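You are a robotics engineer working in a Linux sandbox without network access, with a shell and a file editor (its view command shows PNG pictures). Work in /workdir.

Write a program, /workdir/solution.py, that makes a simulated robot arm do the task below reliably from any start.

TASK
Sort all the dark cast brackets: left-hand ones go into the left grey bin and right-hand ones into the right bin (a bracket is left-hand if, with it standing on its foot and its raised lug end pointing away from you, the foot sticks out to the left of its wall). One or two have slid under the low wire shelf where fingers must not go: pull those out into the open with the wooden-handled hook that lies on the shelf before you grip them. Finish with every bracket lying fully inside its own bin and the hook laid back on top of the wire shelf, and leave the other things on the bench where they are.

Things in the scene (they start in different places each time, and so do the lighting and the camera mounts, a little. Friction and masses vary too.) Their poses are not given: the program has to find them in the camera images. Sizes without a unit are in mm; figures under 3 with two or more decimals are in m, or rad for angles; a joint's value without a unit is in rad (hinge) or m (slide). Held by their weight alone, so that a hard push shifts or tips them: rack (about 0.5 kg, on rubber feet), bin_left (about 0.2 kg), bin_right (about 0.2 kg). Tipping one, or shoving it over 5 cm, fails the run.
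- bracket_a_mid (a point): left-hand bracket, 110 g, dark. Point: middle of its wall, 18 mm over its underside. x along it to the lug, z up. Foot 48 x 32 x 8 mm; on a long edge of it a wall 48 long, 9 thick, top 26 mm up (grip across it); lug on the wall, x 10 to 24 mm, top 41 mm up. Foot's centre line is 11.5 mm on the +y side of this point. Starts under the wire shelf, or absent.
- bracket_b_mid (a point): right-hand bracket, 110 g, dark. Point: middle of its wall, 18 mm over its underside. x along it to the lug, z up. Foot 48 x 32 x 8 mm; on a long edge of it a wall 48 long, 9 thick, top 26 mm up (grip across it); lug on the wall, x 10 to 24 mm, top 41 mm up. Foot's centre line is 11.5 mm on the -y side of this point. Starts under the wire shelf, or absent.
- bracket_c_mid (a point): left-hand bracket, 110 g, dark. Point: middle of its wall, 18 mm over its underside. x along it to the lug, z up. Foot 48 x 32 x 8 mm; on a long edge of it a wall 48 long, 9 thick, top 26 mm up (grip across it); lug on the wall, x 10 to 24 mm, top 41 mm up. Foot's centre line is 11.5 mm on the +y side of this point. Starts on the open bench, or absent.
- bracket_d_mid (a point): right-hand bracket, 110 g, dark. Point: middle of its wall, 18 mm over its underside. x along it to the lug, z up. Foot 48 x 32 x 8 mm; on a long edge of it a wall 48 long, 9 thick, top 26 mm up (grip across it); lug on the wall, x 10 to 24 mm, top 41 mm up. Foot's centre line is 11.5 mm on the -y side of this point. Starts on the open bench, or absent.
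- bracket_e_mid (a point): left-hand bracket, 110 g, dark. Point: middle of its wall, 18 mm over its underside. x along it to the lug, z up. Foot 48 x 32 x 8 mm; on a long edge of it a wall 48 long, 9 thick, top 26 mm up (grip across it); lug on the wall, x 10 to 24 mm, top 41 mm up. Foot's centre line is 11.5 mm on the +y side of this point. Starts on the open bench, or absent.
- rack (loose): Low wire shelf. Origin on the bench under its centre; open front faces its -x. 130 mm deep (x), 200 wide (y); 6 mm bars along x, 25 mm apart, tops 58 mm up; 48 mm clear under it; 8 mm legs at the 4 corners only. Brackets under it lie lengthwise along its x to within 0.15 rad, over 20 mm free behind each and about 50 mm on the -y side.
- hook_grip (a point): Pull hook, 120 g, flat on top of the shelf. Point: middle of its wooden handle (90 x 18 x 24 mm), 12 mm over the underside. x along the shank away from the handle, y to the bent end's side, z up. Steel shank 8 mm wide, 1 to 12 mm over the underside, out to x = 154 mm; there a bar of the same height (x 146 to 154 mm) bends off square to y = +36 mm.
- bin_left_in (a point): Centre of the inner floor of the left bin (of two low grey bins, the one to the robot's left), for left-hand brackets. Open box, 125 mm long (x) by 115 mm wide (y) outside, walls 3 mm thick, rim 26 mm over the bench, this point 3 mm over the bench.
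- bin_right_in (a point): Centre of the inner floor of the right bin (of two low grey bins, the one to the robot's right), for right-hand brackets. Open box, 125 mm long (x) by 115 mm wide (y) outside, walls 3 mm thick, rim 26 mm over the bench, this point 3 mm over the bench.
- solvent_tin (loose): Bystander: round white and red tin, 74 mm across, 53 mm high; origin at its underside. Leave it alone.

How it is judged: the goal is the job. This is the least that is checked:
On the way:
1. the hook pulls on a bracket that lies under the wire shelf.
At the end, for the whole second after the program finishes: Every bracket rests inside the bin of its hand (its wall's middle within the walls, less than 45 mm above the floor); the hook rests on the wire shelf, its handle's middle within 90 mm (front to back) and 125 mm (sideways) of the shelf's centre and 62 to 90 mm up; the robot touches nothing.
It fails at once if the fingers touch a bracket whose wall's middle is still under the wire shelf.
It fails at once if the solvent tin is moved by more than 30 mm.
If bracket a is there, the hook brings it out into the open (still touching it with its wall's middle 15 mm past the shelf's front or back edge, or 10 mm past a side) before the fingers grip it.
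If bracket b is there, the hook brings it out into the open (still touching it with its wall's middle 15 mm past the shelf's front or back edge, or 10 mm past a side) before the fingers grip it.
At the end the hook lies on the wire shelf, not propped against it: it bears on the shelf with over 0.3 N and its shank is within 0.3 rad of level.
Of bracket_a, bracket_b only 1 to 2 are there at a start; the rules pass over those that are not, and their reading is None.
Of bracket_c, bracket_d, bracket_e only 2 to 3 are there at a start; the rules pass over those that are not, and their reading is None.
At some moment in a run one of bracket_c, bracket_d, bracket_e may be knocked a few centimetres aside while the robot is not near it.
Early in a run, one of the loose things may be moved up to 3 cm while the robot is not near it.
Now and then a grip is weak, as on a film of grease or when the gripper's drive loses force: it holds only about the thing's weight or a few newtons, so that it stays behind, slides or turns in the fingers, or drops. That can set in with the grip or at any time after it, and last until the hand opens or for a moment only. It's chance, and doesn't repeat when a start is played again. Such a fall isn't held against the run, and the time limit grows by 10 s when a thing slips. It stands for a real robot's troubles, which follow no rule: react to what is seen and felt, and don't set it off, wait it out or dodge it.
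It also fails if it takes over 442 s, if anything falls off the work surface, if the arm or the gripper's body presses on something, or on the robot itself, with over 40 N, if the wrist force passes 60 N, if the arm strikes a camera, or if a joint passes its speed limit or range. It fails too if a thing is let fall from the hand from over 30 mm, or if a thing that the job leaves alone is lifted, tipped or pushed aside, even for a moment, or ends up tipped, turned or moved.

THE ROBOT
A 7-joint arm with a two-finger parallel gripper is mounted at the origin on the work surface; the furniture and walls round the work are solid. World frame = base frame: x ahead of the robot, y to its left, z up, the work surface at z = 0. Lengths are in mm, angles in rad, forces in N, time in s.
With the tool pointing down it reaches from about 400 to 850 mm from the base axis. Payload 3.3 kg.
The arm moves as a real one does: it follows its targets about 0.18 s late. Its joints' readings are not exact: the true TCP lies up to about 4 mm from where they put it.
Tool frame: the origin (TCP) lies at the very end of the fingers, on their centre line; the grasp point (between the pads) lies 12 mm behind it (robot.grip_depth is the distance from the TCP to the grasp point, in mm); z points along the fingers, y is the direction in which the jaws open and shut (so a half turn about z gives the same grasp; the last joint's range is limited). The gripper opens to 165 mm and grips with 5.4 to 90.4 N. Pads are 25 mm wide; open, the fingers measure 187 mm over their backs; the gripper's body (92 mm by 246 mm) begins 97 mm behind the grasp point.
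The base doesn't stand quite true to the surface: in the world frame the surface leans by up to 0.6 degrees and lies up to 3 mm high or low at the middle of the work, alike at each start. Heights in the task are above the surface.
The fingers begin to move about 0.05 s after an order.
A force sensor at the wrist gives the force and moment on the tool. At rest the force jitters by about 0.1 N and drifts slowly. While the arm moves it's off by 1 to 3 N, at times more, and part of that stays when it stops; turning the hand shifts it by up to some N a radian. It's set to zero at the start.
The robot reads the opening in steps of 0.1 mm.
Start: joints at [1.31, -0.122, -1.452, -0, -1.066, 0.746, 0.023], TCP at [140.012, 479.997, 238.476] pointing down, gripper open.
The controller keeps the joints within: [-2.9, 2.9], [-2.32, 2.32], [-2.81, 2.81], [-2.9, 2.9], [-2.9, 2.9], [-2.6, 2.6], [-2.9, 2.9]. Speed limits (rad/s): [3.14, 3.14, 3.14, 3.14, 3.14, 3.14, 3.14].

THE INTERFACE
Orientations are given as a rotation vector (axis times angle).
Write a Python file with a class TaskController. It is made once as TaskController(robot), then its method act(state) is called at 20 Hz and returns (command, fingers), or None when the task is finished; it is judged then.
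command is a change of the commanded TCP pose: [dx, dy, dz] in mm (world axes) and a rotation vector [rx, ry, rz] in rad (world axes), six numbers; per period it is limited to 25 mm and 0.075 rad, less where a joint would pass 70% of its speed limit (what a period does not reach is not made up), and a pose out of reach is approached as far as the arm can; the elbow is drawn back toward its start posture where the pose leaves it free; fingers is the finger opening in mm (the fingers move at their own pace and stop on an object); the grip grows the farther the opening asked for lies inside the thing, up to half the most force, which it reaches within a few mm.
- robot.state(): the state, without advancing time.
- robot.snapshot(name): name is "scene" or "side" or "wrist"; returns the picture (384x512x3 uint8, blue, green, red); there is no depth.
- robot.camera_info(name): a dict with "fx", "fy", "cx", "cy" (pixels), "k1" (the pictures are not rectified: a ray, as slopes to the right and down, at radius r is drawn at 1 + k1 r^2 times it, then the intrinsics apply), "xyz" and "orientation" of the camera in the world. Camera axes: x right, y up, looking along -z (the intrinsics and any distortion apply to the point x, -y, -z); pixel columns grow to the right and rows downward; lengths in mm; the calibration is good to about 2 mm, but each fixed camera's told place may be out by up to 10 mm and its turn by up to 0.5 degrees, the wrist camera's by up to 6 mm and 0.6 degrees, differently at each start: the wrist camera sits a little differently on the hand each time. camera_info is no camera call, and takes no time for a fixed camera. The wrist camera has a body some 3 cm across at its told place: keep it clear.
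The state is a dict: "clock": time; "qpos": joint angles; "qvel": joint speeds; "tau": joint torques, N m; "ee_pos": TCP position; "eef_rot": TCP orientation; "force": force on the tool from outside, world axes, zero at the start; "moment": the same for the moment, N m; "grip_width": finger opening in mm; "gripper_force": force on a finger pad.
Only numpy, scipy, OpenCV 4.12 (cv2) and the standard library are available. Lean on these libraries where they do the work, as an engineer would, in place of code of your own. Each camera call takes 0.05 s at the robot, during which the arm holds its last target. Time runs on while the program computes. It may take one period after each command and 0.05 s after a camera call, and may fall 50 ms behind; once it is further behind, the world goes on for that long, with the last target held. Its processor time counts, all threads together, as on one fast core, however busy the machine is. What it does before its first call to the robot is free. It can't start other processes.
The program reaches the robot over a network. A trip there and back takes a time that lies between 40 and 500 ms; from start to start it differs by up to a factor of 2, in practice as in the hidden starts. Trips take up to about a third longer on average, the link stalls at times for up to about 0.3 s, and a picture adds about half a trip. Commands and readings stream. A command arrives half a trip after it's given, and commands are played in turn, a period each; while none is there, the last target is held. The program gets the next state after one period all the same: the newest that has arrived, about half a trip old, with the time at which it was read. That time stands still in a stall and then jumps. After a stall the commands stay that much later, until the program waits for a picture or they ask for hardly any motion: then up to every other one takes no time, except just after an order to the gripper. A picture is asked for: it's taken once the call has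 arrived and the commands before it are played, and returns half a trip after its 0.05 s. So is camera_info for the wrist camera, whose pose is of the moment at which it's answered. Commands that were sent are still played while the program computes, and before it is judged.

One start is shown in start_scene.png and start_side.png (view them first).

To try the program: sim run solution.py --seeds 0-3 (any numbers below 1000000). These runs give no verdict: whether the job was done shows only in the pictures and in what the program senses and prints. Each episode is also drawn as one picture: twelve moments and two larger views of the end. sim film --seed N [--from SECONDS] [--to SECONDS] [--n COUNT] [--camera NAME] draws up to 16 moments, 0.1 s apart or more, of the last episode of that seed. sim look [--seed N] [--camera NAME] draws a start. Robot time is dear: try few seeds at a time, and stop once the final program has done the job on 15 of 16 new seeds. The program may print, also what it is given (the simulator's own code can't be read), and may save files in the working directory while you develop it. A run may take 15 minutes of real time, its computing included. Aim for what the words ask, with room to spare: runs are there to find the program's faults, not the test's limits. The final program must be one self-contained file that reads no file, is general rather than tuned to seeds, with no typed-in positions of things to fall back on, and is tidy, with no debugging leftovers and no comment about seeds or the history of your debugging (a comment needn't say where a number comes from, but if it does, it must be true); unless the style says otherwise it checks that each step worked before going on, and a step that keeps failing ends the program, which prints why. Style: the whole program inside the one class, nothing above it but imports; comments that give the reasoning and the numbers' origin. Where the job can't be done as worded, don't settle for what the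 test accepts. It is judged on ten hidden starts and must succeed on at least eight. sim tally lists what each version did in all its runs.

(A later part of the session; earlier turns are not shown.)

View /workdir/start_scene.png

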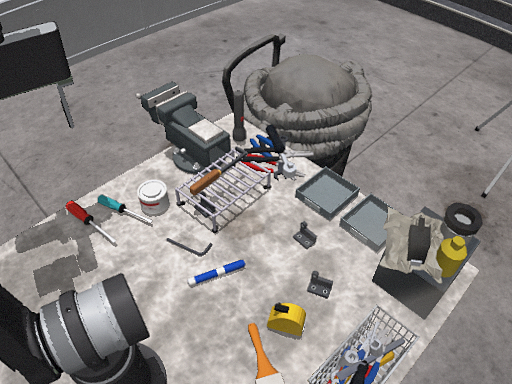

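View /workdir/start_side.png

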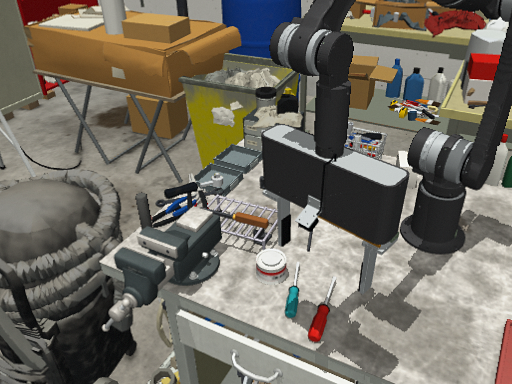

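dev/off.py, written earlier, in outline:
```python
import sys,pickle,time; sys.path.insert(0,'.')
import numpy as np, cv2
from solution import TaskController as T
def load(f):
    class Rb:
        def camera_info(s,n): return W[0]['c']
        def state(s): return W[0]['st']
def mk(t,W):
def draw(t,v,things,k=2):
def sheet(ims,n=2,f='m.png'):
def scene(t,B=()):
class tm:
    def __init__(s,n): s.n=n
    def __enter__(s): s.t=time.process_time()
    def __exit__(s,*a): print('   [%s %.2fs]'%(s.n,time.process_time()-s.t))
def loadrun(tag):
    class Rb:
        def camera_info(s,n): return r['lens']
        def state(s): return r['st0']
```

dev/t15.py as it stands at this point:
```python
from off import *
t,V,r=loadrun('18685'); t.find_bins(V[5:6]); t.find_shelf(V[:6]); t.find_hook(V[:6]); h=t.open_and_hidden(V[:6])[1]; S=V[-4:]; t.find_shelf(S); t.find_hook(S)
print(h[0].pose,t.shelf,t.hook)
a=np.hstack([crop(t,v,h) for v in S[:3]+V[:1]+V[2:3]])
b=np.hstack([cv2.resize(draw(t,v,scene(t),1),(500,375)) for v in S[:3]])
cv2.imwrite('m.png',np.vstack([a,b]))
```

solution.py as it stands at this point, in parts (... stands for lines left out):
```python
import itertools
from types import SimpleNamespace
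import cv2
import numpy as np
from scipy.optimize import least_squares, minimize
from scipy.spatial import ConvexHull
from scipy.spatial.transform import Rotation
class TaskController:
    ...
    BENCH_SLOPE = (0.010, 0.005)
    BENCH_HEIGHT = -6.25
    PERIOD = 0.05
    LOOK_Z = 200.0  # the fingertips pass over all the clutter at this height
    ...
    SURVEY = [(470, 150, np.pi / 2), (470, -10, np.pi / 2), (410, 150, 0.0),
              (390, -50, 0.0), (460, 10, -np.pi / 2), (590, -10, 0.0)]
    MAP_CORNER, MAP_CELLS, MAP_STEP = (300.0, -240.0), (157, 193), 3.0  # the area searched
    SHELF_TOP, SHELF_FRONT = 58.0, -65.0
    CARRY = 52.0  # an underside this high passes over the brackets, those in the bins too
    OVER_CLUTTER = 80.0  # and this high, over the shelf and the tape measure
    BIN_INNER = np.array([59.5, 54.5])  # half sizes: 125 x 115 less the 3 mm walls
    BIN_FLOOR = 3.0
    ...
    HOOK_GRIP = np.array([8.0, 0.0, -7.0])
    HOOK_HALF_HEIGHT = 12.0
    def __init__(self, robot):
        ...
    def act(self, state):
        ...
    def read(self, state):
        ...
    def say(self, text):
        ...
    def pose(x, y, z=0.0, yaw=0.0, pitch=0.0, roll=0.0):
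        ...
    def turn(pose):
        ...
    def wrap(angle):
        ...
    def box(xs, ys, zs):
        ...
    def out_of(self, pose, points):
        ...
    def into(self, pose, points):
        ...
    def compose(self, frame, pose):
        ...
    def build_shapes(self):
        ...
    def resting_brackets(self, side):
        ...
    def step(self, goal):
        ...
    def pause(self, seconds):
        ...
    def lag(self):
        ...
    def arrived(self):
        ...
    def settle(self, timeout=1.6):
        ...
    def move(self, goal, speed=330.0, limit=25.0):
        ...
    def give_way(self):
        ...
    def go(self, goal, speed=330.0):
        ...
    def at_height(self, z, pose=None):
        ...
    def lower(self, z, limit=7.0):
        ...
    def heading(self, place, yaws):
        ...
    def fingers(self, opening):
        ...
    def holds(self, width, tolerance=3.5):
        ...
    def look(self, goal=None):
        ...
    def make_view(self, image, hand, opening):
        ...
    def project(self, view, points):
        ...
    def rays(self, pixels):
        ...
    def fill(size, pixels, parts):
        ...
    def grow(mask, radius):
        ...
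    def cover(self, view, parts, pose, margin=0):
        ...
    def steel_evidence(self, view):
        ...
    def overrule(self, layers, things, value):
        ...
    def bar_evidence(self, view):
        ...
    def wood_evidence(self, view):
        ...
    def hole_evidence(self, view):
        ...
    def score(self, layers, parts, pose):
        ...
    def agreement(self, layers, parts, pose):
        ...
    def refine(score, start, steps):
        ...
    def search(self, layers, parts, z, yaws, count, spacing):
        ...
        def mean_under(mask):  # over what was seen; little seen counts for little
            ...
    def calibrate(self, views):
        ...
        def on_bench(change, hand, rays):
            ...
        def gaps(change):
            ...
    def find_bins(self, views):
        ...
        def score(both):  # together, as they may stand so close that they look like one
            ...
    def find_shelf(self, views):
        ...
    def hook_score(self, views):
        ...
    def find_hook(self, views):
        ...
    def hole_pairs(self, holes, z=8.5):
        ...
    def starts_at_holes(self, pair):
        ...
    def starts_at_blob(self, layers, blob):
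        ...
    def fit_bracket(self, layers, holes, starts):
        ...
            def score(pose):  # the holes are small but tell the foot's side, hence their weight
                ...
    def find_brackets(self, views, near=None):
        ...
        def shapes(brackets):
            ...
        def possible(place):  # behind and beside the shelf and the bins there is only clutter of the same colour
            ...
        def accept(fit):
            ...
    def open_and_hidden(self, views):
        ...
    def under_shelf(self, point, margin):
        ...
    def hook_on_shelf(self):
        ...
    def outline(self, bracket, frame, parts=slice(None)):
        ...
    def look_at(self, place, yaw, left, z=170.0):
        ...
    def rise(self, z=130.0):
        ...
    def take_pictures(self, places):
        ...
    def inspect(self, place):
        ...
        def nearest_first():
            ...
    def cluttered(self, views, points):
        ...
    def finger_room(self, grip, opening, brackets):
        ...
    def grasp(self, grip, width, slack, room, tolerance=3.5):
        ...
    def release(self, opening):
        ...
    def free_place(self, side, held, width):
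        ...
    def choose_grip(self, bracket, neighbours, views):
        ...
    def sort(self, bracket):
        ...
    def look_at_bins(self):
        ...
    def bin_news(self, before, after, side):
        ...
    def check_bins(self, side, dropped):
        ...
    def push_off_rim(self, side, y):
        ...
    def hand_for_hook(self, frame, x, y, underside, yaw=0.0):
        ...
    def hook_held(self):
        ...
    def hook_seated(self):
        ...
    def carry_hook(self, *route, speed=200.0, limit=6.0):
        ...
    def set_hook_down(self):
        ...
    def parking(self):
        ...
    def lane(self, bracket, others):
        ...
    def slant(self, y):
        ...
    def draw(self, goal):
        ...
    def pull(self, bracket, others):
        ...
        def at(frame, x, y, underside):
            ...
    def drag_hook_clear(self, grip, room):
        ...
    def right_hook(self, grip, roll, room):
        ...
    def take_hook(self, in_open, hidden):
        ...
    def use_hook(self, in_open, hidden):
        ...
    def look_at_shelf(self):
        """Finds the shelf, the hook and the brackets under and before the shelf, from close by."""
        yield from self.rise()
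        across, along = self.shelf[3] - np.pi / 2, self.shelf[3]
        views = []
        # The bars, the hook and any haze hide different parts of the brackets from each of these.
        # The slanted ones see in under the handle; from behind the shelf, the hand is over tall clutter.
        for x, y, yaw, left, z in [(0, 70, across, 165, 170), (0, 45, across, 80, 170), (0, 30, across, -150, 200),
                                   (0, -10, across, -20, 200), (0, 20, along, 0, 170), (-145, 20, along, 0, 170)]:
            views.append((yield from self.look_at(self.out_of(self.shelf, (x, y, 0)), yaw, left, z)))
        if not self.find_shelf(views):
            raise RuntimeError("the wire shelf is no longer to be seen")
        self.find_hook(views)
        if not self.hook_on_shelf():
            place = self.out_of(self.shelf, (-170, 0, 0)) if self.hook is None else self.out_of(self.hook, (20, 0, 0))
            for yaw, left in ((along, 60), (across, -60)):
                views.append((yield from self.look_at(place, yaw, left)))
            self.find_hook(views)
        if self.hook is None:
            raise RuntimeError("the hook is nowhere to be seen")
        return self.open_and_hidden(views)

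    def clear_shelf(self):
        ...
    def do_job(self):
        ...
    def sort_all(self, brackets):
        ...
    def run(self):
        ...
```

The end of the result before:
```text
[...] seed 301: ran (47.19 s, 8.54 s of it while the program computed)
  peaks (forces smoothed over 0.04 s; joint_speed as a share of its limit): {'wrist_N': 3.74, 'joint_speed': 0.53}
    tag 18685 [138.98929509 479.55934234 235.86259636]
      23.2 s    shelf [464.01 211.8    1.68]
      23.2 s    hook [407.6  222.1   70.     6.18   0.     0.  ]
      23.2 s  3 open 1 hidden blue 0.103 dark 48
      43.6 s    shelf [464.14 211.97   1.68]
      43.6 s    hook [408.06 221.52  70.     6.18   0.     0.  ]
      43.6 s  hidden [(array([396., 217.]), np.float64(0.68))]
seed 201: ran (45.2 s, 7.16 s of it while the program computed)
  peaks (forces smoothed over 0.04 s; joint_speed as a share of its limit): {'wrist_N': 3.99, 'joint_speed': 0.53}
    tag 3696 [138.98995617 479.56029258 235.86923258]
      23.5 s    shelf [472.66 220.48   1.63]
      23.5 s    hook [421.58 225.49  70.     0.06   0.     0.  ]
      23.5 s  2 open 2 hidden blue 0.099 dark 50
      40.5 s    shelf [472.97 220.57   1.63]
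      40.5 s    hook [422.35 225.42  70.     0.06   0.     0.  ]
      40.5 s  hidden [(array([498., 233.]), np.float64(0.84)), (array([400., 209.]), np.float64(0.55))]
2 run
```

```bash
cd /workdir && cat > dev/t15.py <<'EOF'
from off import *
rows=[]
for tag in sys.argv[1:]:
    t,V,r=loadrun(tag); t.find_bins(V[5:6]); t.find_shelf(V[:6]); t.find_hook(V[:6]); S=V[-6:]; t.find_shelf(S); t.find_hook(S); h=t.open_and_hidden(S)[1]
    h.sort(key=lambda b:b.pose[0]); print([v.hand[:4] for v in S])
    rows.append(np.hstack([crop(t,v,h) for v in S[:5]]))
cv2.imwrite('m.png',np.vstack(rows))
EOF
python3 dev/t15.py 18685 3696
```

View /workdir/m.png

```text
[array([355.52,  57.59, 170.  ,   0.11]), array([358.69, 142.83, 170.04,   0.11]), array([347.97, 373.18, 200.12,   0.11]), array([402.02, 248.75, 200.05,   0.11]), array([428.37, 139.93, 170.02,   1.68]), array([444.62,  -3.73, 169.94,   1.68])]
[array([352.65,  73.05, 170.  ,   0.06]), array([364.82, 157.85, 170.03,   0.06]), array([365.84, 388.41, 200.08,   0.06]), array([413.46, 261.48, 200.03,   0.06]), array([432.57, 151.41, 170.02,   1.63]), array([441.55,   6.99, 170.12,   1.63])]
```

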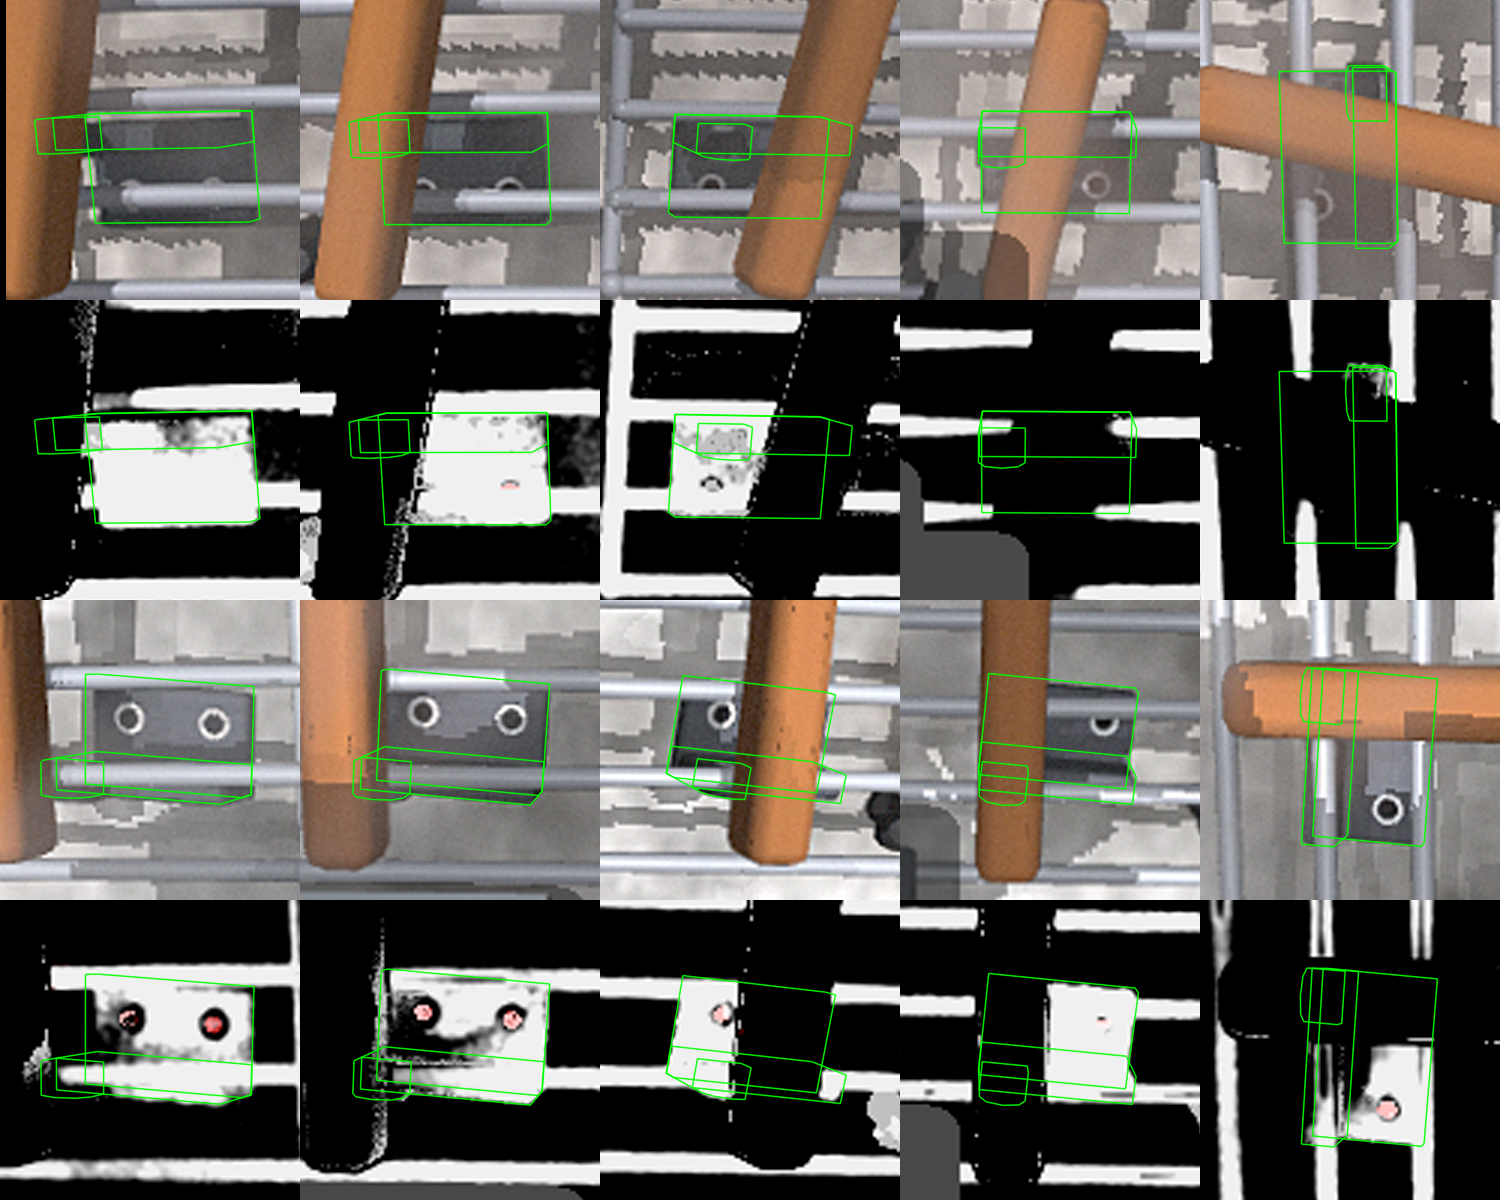

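```bash
cd /workdir && sed -i 's/(0, 30, across, -150, 200),/(0, -40, across, -150, 200),/' solution.py && awk 'length>120' solution.py; python3 -m pyflakes solution.py; sim run solution.py --seeds 400-403
```

```text
seed 400: ran (306.3 s, 17.57 s of it while the program computed)
  peaks (forces smoothed over 0.04 s; joint_speed as a share of its limit): {'wrist_N': 6.56, 'joint_speed': 0.58}
  printed:
      23.9 s  3 in the open, 2 under the shelf
      36.7 s  bracket at [482. -34.]: right-hand, standing (fit 0.83, lead 181)
      58.5 s  1 in the right bin
      65.9 s  bracket at [439.  69.]: left-hand, standing (fit 0.83, lead 170)
      87.6 s  1 in the left bin
      95.1 s  bracket at [ 411. -106.]: left-hand, standing (fit 0.85, lead 120)
     118.4 s  2 in the left bin
     132.6 s  2 under the shelf, hook on the shelf
     141.9 s  no grip: stopped at z = 63, opening 17.9 mm, force 4 N
     157.1 s  2 under the shelf, hook on the shelf
     170.0 s  pulling out the bracket at [398. 208.]
     187.7 s  pulling out the bracket at [479. 233.]
     229.3 s  0 under the shelf, hook on the shelf
     238.1 s  bracket at [482.  93.]: right-hand, standing (fit 0.81, lead 178)
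     262.0 s  2 in the right bin
     269.2 s  bracket at [424.  94.]: left-hand, standing (fit 0.82, lead 174)
     294.0 s  3 in the left bin
     304.4 s  0 in the open, 0 under the shelf
     304.4 s  done: 3 left-hand and 2 right-hand brackets sorted
seed 401: ran (212.34 s, 17.92 s of it while the program computed)
  peaks (forces smoothed over 0.04 s; joint_speed as a share of its limit): {'wrist_N': 13.66, 'joint_speed': 0.55}
  printed:
      22.2 s  2 in the open, 1 under the shelf
      33.3 s  bracket at [433.  66.]: left-hand, standing (fit 0.80, lead 269)
      51.3 s  1 in the left bin
      56.8 s  bracket at [ 409. -109.]: left-hand, standing (fit 0.81, lead 132)
      76.0 s  2 in the left bin
      89.5 s  1 under the shelf, hook on the shelf
     101.4 s  pulling out the bracket at [391. 201.]
     116.7 s  the hook has slid -36 mm and turned -0.05 rad in the fingers
     140.0 s  0 under the shelf, hook off the shelf
     172.2 s  0 under the shelf, hook on the shelf
     181.4 s  bracket at [424.  81.]: right-hand, standing (fit 0.80, lead 168)
     201.1 s  1 in the right bin
     210.2 s  0 in the open, 0 under the shelf
     210.2 s  done: 2 left-hand and 1 right-hand brackets sorted
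seed 402: ran (218.44 s, 15.54 s of it while the program computed)
  peaks (forces smoothed over 0.04 s; joint_speed as a share of its limit): {'wrist_N': 6.61, 'joint_speed': 0.55}
  printed:
      22.9 s  2 in the open, 1 under the shelf
      33.9 s  bracket at [494. -23.]: left-hand, standing (fit 0.83, lead 294)
      53.2 s  1 in the left bin
      60.2 s  bracket at [ 411. -120.]: left-hand, standing (fit 0.83, lead 289)
      79.7 s  2 in the left bin
      93.0 s  1 under the shelf, hook on the shelf
     105.4 s  pulling out the bracket at [491. 235.]
     122.0 s  the hook has slid 0 mm and turned -0.13 rad in the fingers
     145.3 s  0 under the shelf, hook off the shelf
     177.5 s  0 under the shelf, hook on the shelf
     186.1 s  bracket at [496.  95.]: right-hand, standing (fit 0.81, lead 248)
     206.8 s  1 in the right bin
     216.3 s  0 in the open, 0 under the shelf
     216.3 s  done: 2 left-hand and 1 right-hand brackets sorted
seed 403: ran (191.01 s, 15.11 s of it while the program computed)
  peaks (forces smoothed over 0.04 s; joint_speed as a share of its limit): {'wrist_N': 6.2, 'joint_speed': 0.55}
  printed:
      23.7 s  2 in the open, 1 under the shelf
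      36.9 s  bracket at [497. -37.]: right-hand, standing (fit 0.80, lead 153)
      56.8 s  1 in the right bin
      63.2 s  bracket at [390. -76.]: left-hand, standing (fit 0.83, lead 247)
      82.7 s  1 in the left bin
      96.1 s  1 under the shelf, hook on the shelf
     108.9 s  pulling out the bracket at [393. 222.]
     149.5 s  0 under the shelf, hook on the shelf
     158.2 s  bracket at [421.  77.]: right-hand, standing (fit 0.79, lead 158)
     178.7 s  2 in the right bin
     188.5 s  0 in the open, 0 under the shelf
     188.5 s  done: 1 left-hand and 2 right-hand brackets sorted
seed 400 drawn, picture: /workdir/pics/film_57_400.png
seed 401 drawn, picture: /workdir/pics/film_57_401.png
seed 402 drawn, picture: /workdir/pics/film_57_402.png
seed 403 drawn, picture: /workdir/pics/film_57_403.png
4 run
```

```bash
cd /workdir && sim film --seed 401 --from 103 --to 116.5 --n 4 --camera wrist;  sim film --seed 402 --from 107 --to 121.8 --n 4 --camera wrist
```

```text
picture: /workdir/pics/part_15_401.png
picture: /workdir/pics/part_16_402.png
```

View /workdir/pics/part_15_401.png

View /workdir/pics/part_16_402.png

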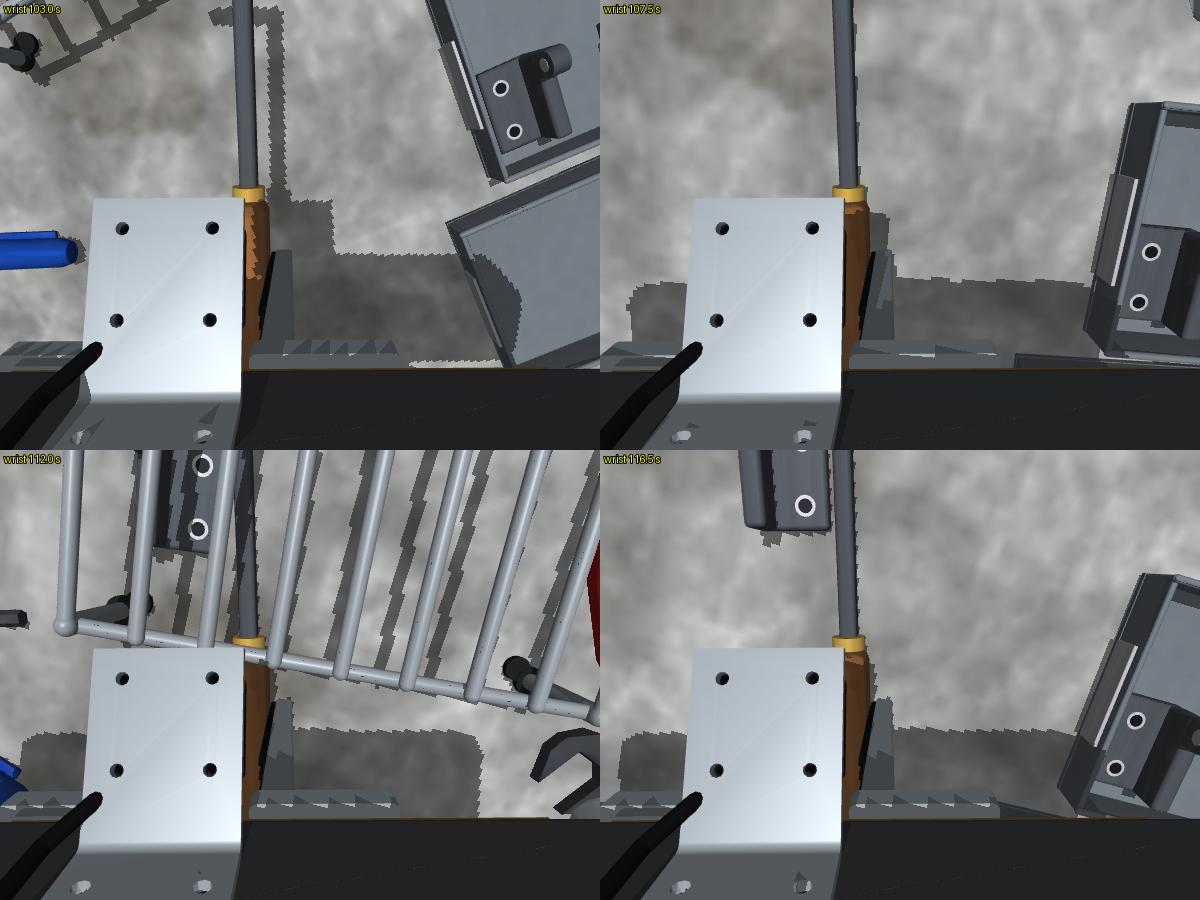

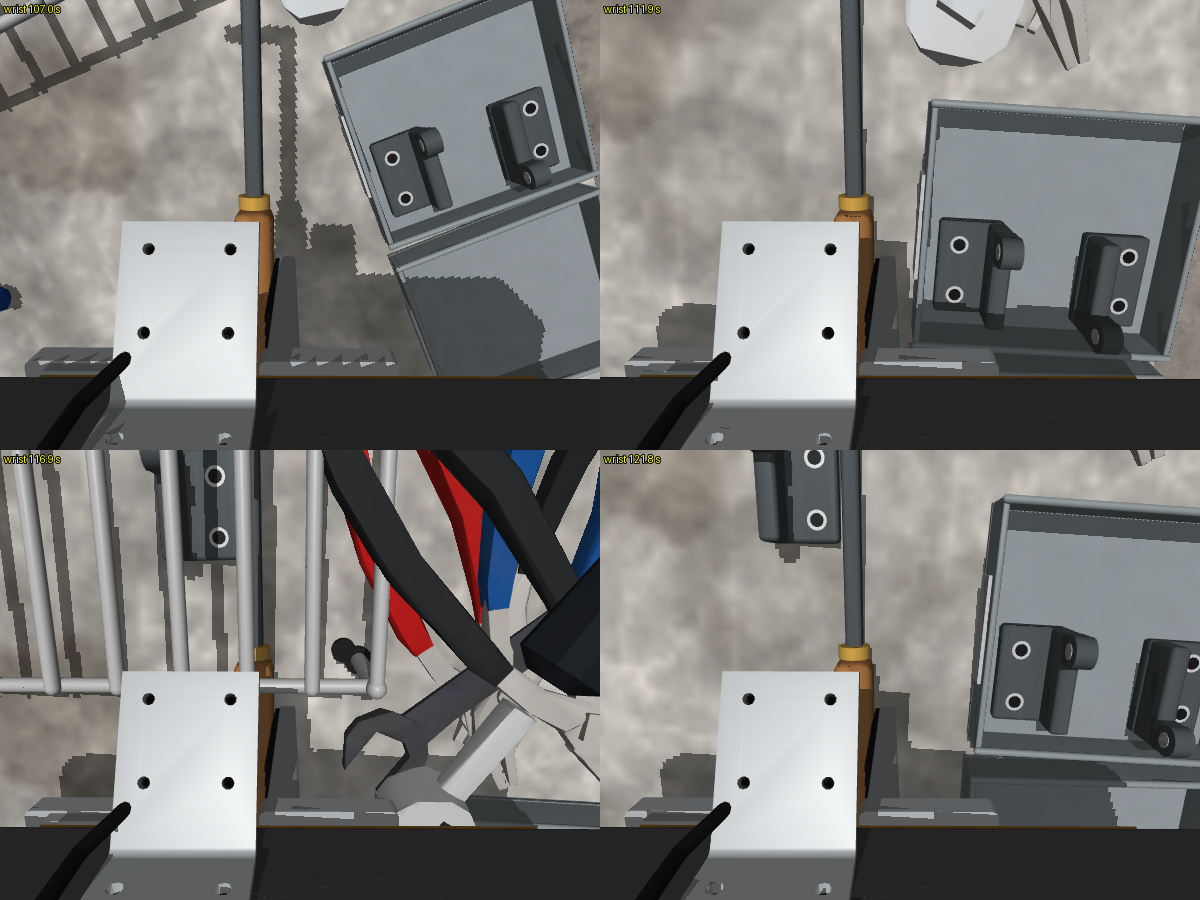

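```bash
cd /workdir && cp solution.py dev/sol_v16.py && cat > dev/t20.py <<'EOF'
from off import *
for tag in sys.argv[1:]:
    t,V,r=loadrun(tag); t.find_hook(V[:6]); o=[]
    for v in V:
        if abs(v.opening-18)<3.5:
            wood,steel=[t.wood_evidence(v)],[t.steel_evidence(v)]
            seat=t.compose(v.hand,t.pose(*-t.HOOK_GRIP)); res=[]
            for parts,f in ((t.steel,lambda s:s),(t.steel[:1],lambda s:np.maximum(s,0))):
                score=lambda p:t.score(wood,t.handle,p)+t.score(steel,parts,p)
                fits=[t.refine(lambda sh:score(t.compose(seat,f(sh))),t.pose(0,0,0,0,d),[3,0,0,0,.05,0]) for d in (0,.2,.45)]
                val,x=max(fits,key=lambda f:f[0]); x=f(x); res.append('%.1f,%.2f(+%d)'%(x[0],x[4],val-score(seat)))
            print(tag,int(v.t),'z%d'%v.hand[2],*res)
EOF
python3 dev/t20.py 22820 5829 5353 1470 fa fb
```

```text
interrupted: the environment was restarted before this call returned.
```

Call bash:
```json
{"restart": true}
```

```bash
cd /workdir; cmp solution.py dev/sol_v16.py && echo same; wc -l solution.py; python3 -m pyflakes solution.py; awk 'length>120' solution.py; grep -n -i "seed\|debug\|open(\|pickle\|TODO" solution.py; head -11 solution.py; timeout 30 sim tally | tail -12
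for p in 400:293.5 401:200.7 402:206.4 403:178.3; do timeout 25 sim film --seed ${p%:*} --from ${p#*:} --to ${p#*:} --n 1 --camera wrist; done
```

```text
same
1161 solution.py
import itertools
from types import SimpleNamespace

import cv2
import numpy as np
from scipy.optimize import least_squares, minimize
from scipy.spatial import ConvexHull
from scipy.spatial.transform import Rotation


class TaskController:
version 10, dev/run.py: 1 runs, on seeds 11; peak wrist force 12 N, highest fall 31 mm, largest shift of a thing to be left alone 0 mm
version 11, dev/run.py: 1 runs, on seeds 11; peak wrist force 17 N, highest fall 36 mm, largest shift of a thing to be left alone 0 mm
version 12, dev/run.py: 1 runs, on seeds 11; peak wrist force 6 N, highest fall 33 mm, largest shift of a thing to be left alone 0 mm
version 13, dev/run.py: 1 runs, on seeds 0; peak wrist force 43 N, highest fall 0 mm, largest shift of a thing to be left alone 0 mm
version 14, solution.py: 4 runs, on seeds 100-103; peak wrist force 57 N, highest fall 0 mm, largest shift of a thing to be left alone 0 mm
version 15, dev/run.py: 1 runs, on seeds 103; peak wrist force 6 N, highest fall 0 mm, largest shift of a thing to be left alone 0 mm
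version 16, dev/run.py: 10 runs, on seeds 102-103,200-207; peak wrist force 4 N, highest fall 0 mm, largest shift of a thing to be left alone 0 mm
version 17, dev/run.py: 2 runs, on seeds 103,201; peak wrist force 6 N, highest fall 0 mm, largest shift of a thing to be left alone 0 mm
version 18, solution.py: 4 runs, on seeds 300-303; peak wrist force 7 N, highest fall 4 mm, largest shift of a thing to be left alone 0 mm
version 19, dev/run.py: 10 runs, on seeds 210-218,301; peak wrist force 4 N, highest fall 0 mm, largest shift of a thing to be left alone 0 mm
version 20, dev/run.py: 2 runs, on seeds 201,301; peak wrist force 4 N, highest fall 0 mm, largest shift of a thing to be left alone 0 mm
version 21, solution.py as it stands: 4 runs, on seeds 400-403; peak wrist force 14 N, highest fall 0 mm, largest shift of a thing to be left alone 0 mm
picture: /workdir/pics/part_17_400.png
picture: /workdir/pics/part_18_401.png
picture: /workdir/pics/part_19_402.png
picture: /workdir/pics/part_20_403.png
```

```bash
cd /workdir && timeout 500 sim run solution.py --seeds 404-405; python3 - <<'EOF'
import cv2,numpy as np
rows=[]
for k,s in zip((17,18,19,20),(400,401,402,403)):
    a=cv2.imread(f'pics/part_{k}_{s}.png'); b=cv2.imread(f'pics/film_57_{s}.png')[675:,:600]
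    a=a[:450,:600] if a.shape[1]>=1200 and a[:,700:].max()==0 else cv2.resize(a,(600,450))
    rows.append(np.vstack([cv2.resize(a,(600,450))[:260],b[:260]]))
cv2.imwrite('m.png',np.clip(np.vstack([np.hstack(rows[:2]),np.hstack(rows[2:])])*1.3,0,255).astype(np.uint8))
EOF
```

View /workdir/m.png

```text
seed 404: ran (235.78 s, 15.55 s of it while the program computed)
  peaks (forces smoothed over 0.04 s; joint_speed as a share of its limit): {'wrist_N': 16.21, 'joint_speed': 0.54}
  printed:
      23.4 s  2 in the open, 1 under the shelf
      35.1 s  bracket at [496. -29.]: left-hand, standing (fit 0.82, lead 237)
      54.6 s  1 in the left bin
      61.5 s  bracket at [ 411. -114.]: left-hand, standing (fit 0.82, lead 238)
      75.1 s  the bracket met something in the bin: taking it back
      97.9 s  1 in the open, 1 under the shelf
     107.6 s  bracket at [ 411. -115.]: left-hand, standing (fit 0.83, lead 302)
     127.8 s  2 in the left bin
     140.8 s  1 under the shelf, hook on the shelf
     152.0 s  pulling out the bracket at [395. 225.]
     192.2 s  0 under the shelf, hook on the shelf
     200.9 s  bracket at [429.  86.]: left-hand, standing (fit 0.80, lead 149)
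     224.1 s  3 in the left bin
     233.6 s  0 in the open, 0 under the shelf
     233.6 s  done: 3 left-hand and 0 right-hand brackets sorted
seed 405: ran (297.72 s, 20.14 s of it while the program computed)
  peaks (forces smoothed over 0.04 s; joint_speed as a share of its limit): {'wrist_N': 35.99, 'joint_speed': 0.55}
  printed:
      22.1 s  3 in the open, 2 under the shelf
      34.0 s  bracket at [495. -19.]: left-hand, standing (fit 0.64, lead 268)
      52.0 s  1 in the left bin
      57.7 s  bracket at [448.  65.]: left-hand, standing (fit 0.69, lead 287)
      77.1 s  2 in the left bin
      89.6 s  bracket at [ 412. -113.]: right-hand, standing (fit 0.72, lead 257)
     109.1 s  1 in the right bin
     121.9 s  2 under the shelf, hook on the shelf
     133.8 s  pulling out the bracket at [394. 212.]
     151.1 s  pulling out the bracket at [504. 206.]
     156.4 s  the hook touched down too early
     180.3 s  1 under the shelf, hook off the shelf
     194.9 s  pulling out the bracket at [504. 206.]
     231.5 s  0 under the shelf, hook on the shelf
     239.0 s  bracket at [515.  86.]: left-hand, standing (fit 0.69, lead 205)
     260.1 s  3 in the left bin
     266.7 s  bracket at [435.  75.]: right-hand, standing (fit 0.55, lead 148)
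     286.3 s  2 in the right bin
     295.6 s  0 in the open, 0 under the shelf
     295.6 s  done: 3 left-hand and 2 right-hand brackets sorted
seed 404 drawn, picture: /workdir/pics/film_59_404.png
seed 405 drawn, picture: /workdir/pics/film_59_405.png
2 run
```

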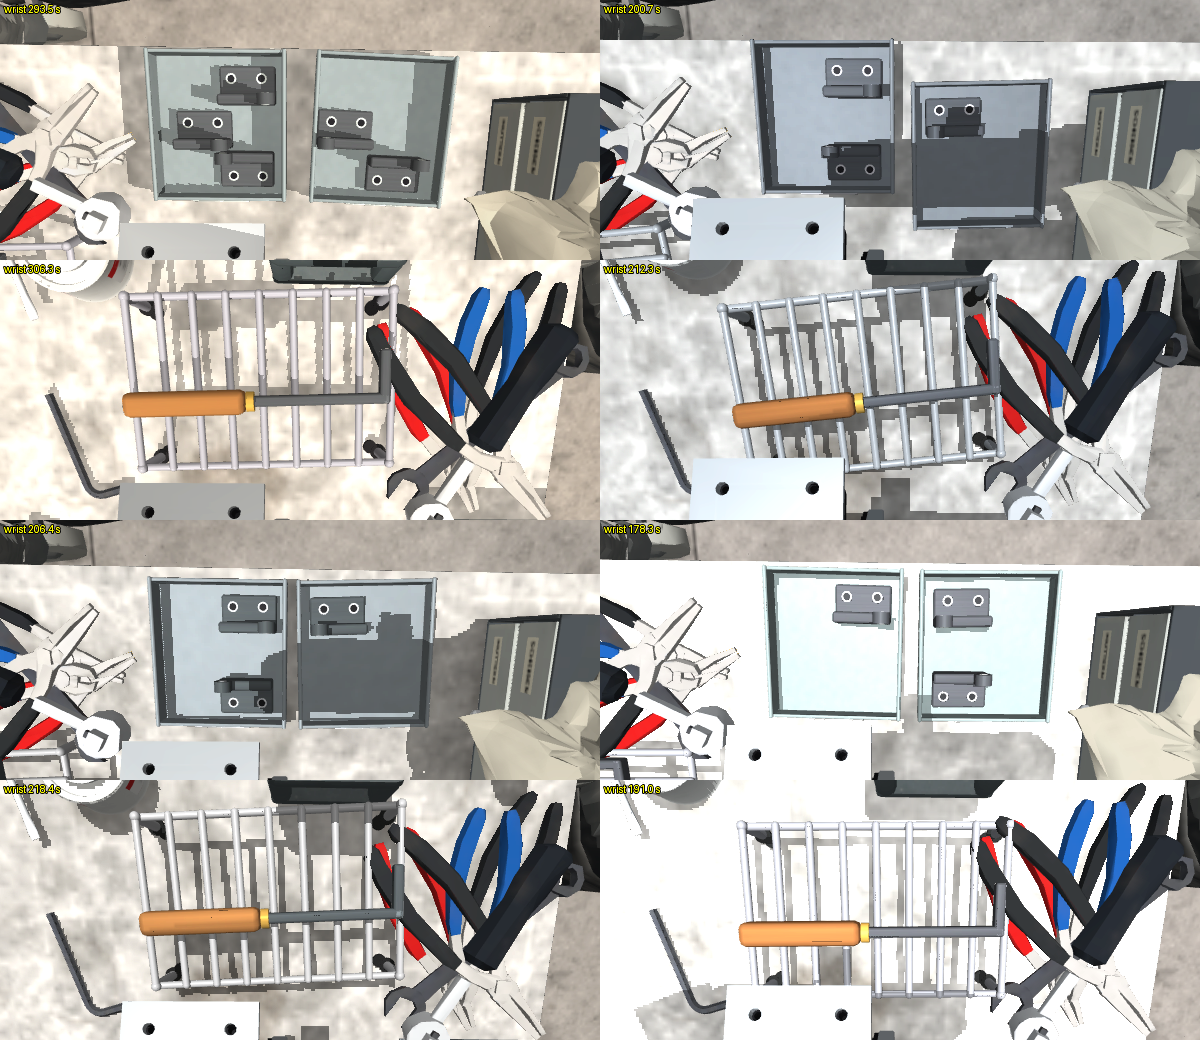

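```bash
cd /workdir && A=$(timeout 25 sim film --seed 404 --from 223.7 --to 223.7 --n 1 --camera wrist | cut -d' ' -f2); B=$(timeout 25 sim film --seed 405 --from 285.9 --to 285.9 --n 1 --camera wrist | cut -d' ' -f2); C=$(timeout 25 sim film --seed 405 --from 154.5 --to 158.5 --n 4 --camera wrist | cut -d' ' -f2); python3 - $A $B $C <<'EOF'
import cv2,sys,numpy as np
rows=[]
for f,s in zip(sys.argv[1:3],(404,405)):
    a=cv2.imread(f); b=cv2.imread(f'pics/film_59_{s}.png')[675:,:600]
    a=a[:450,:600] if a.shape[1]>=1200 and a[:,700:].max()==0 else cv2.resize(a,(600,450))
    rows.append(np.vstack([cv2.resize(a,(600,450))[:260],b[:260]]))
cv2.imwrite('m.png',np.vstack([np.hstack(rows),cv2.resize(cv2.imread(sys.argv[3]),(1200,900))]))
EOF
timeout 20 sim tally | tail -1; cmp solution.py dev/sol_v16.py && echo same
```

View /workdir/m.png

```text
version 21, solution.py as it stands: 6 runs, on seeds 400-405; peak wrist force 36 N, highest fall 12 mm, largest shift of a thing to be left alone 0 mm
same
```

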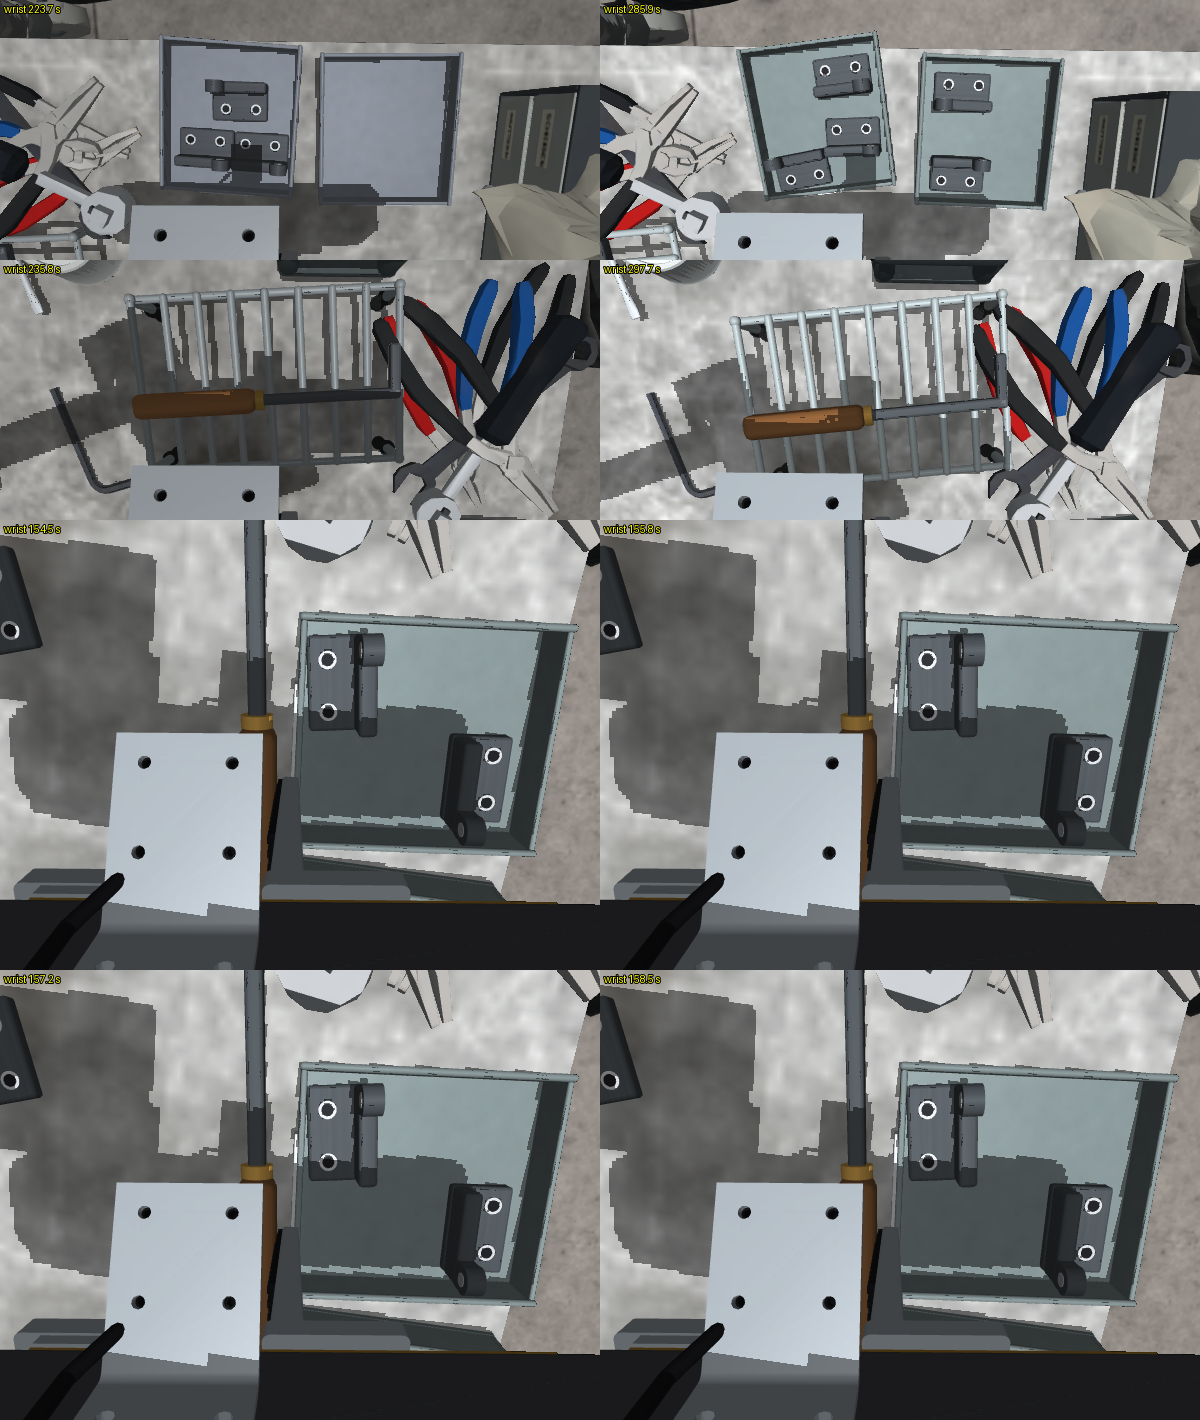

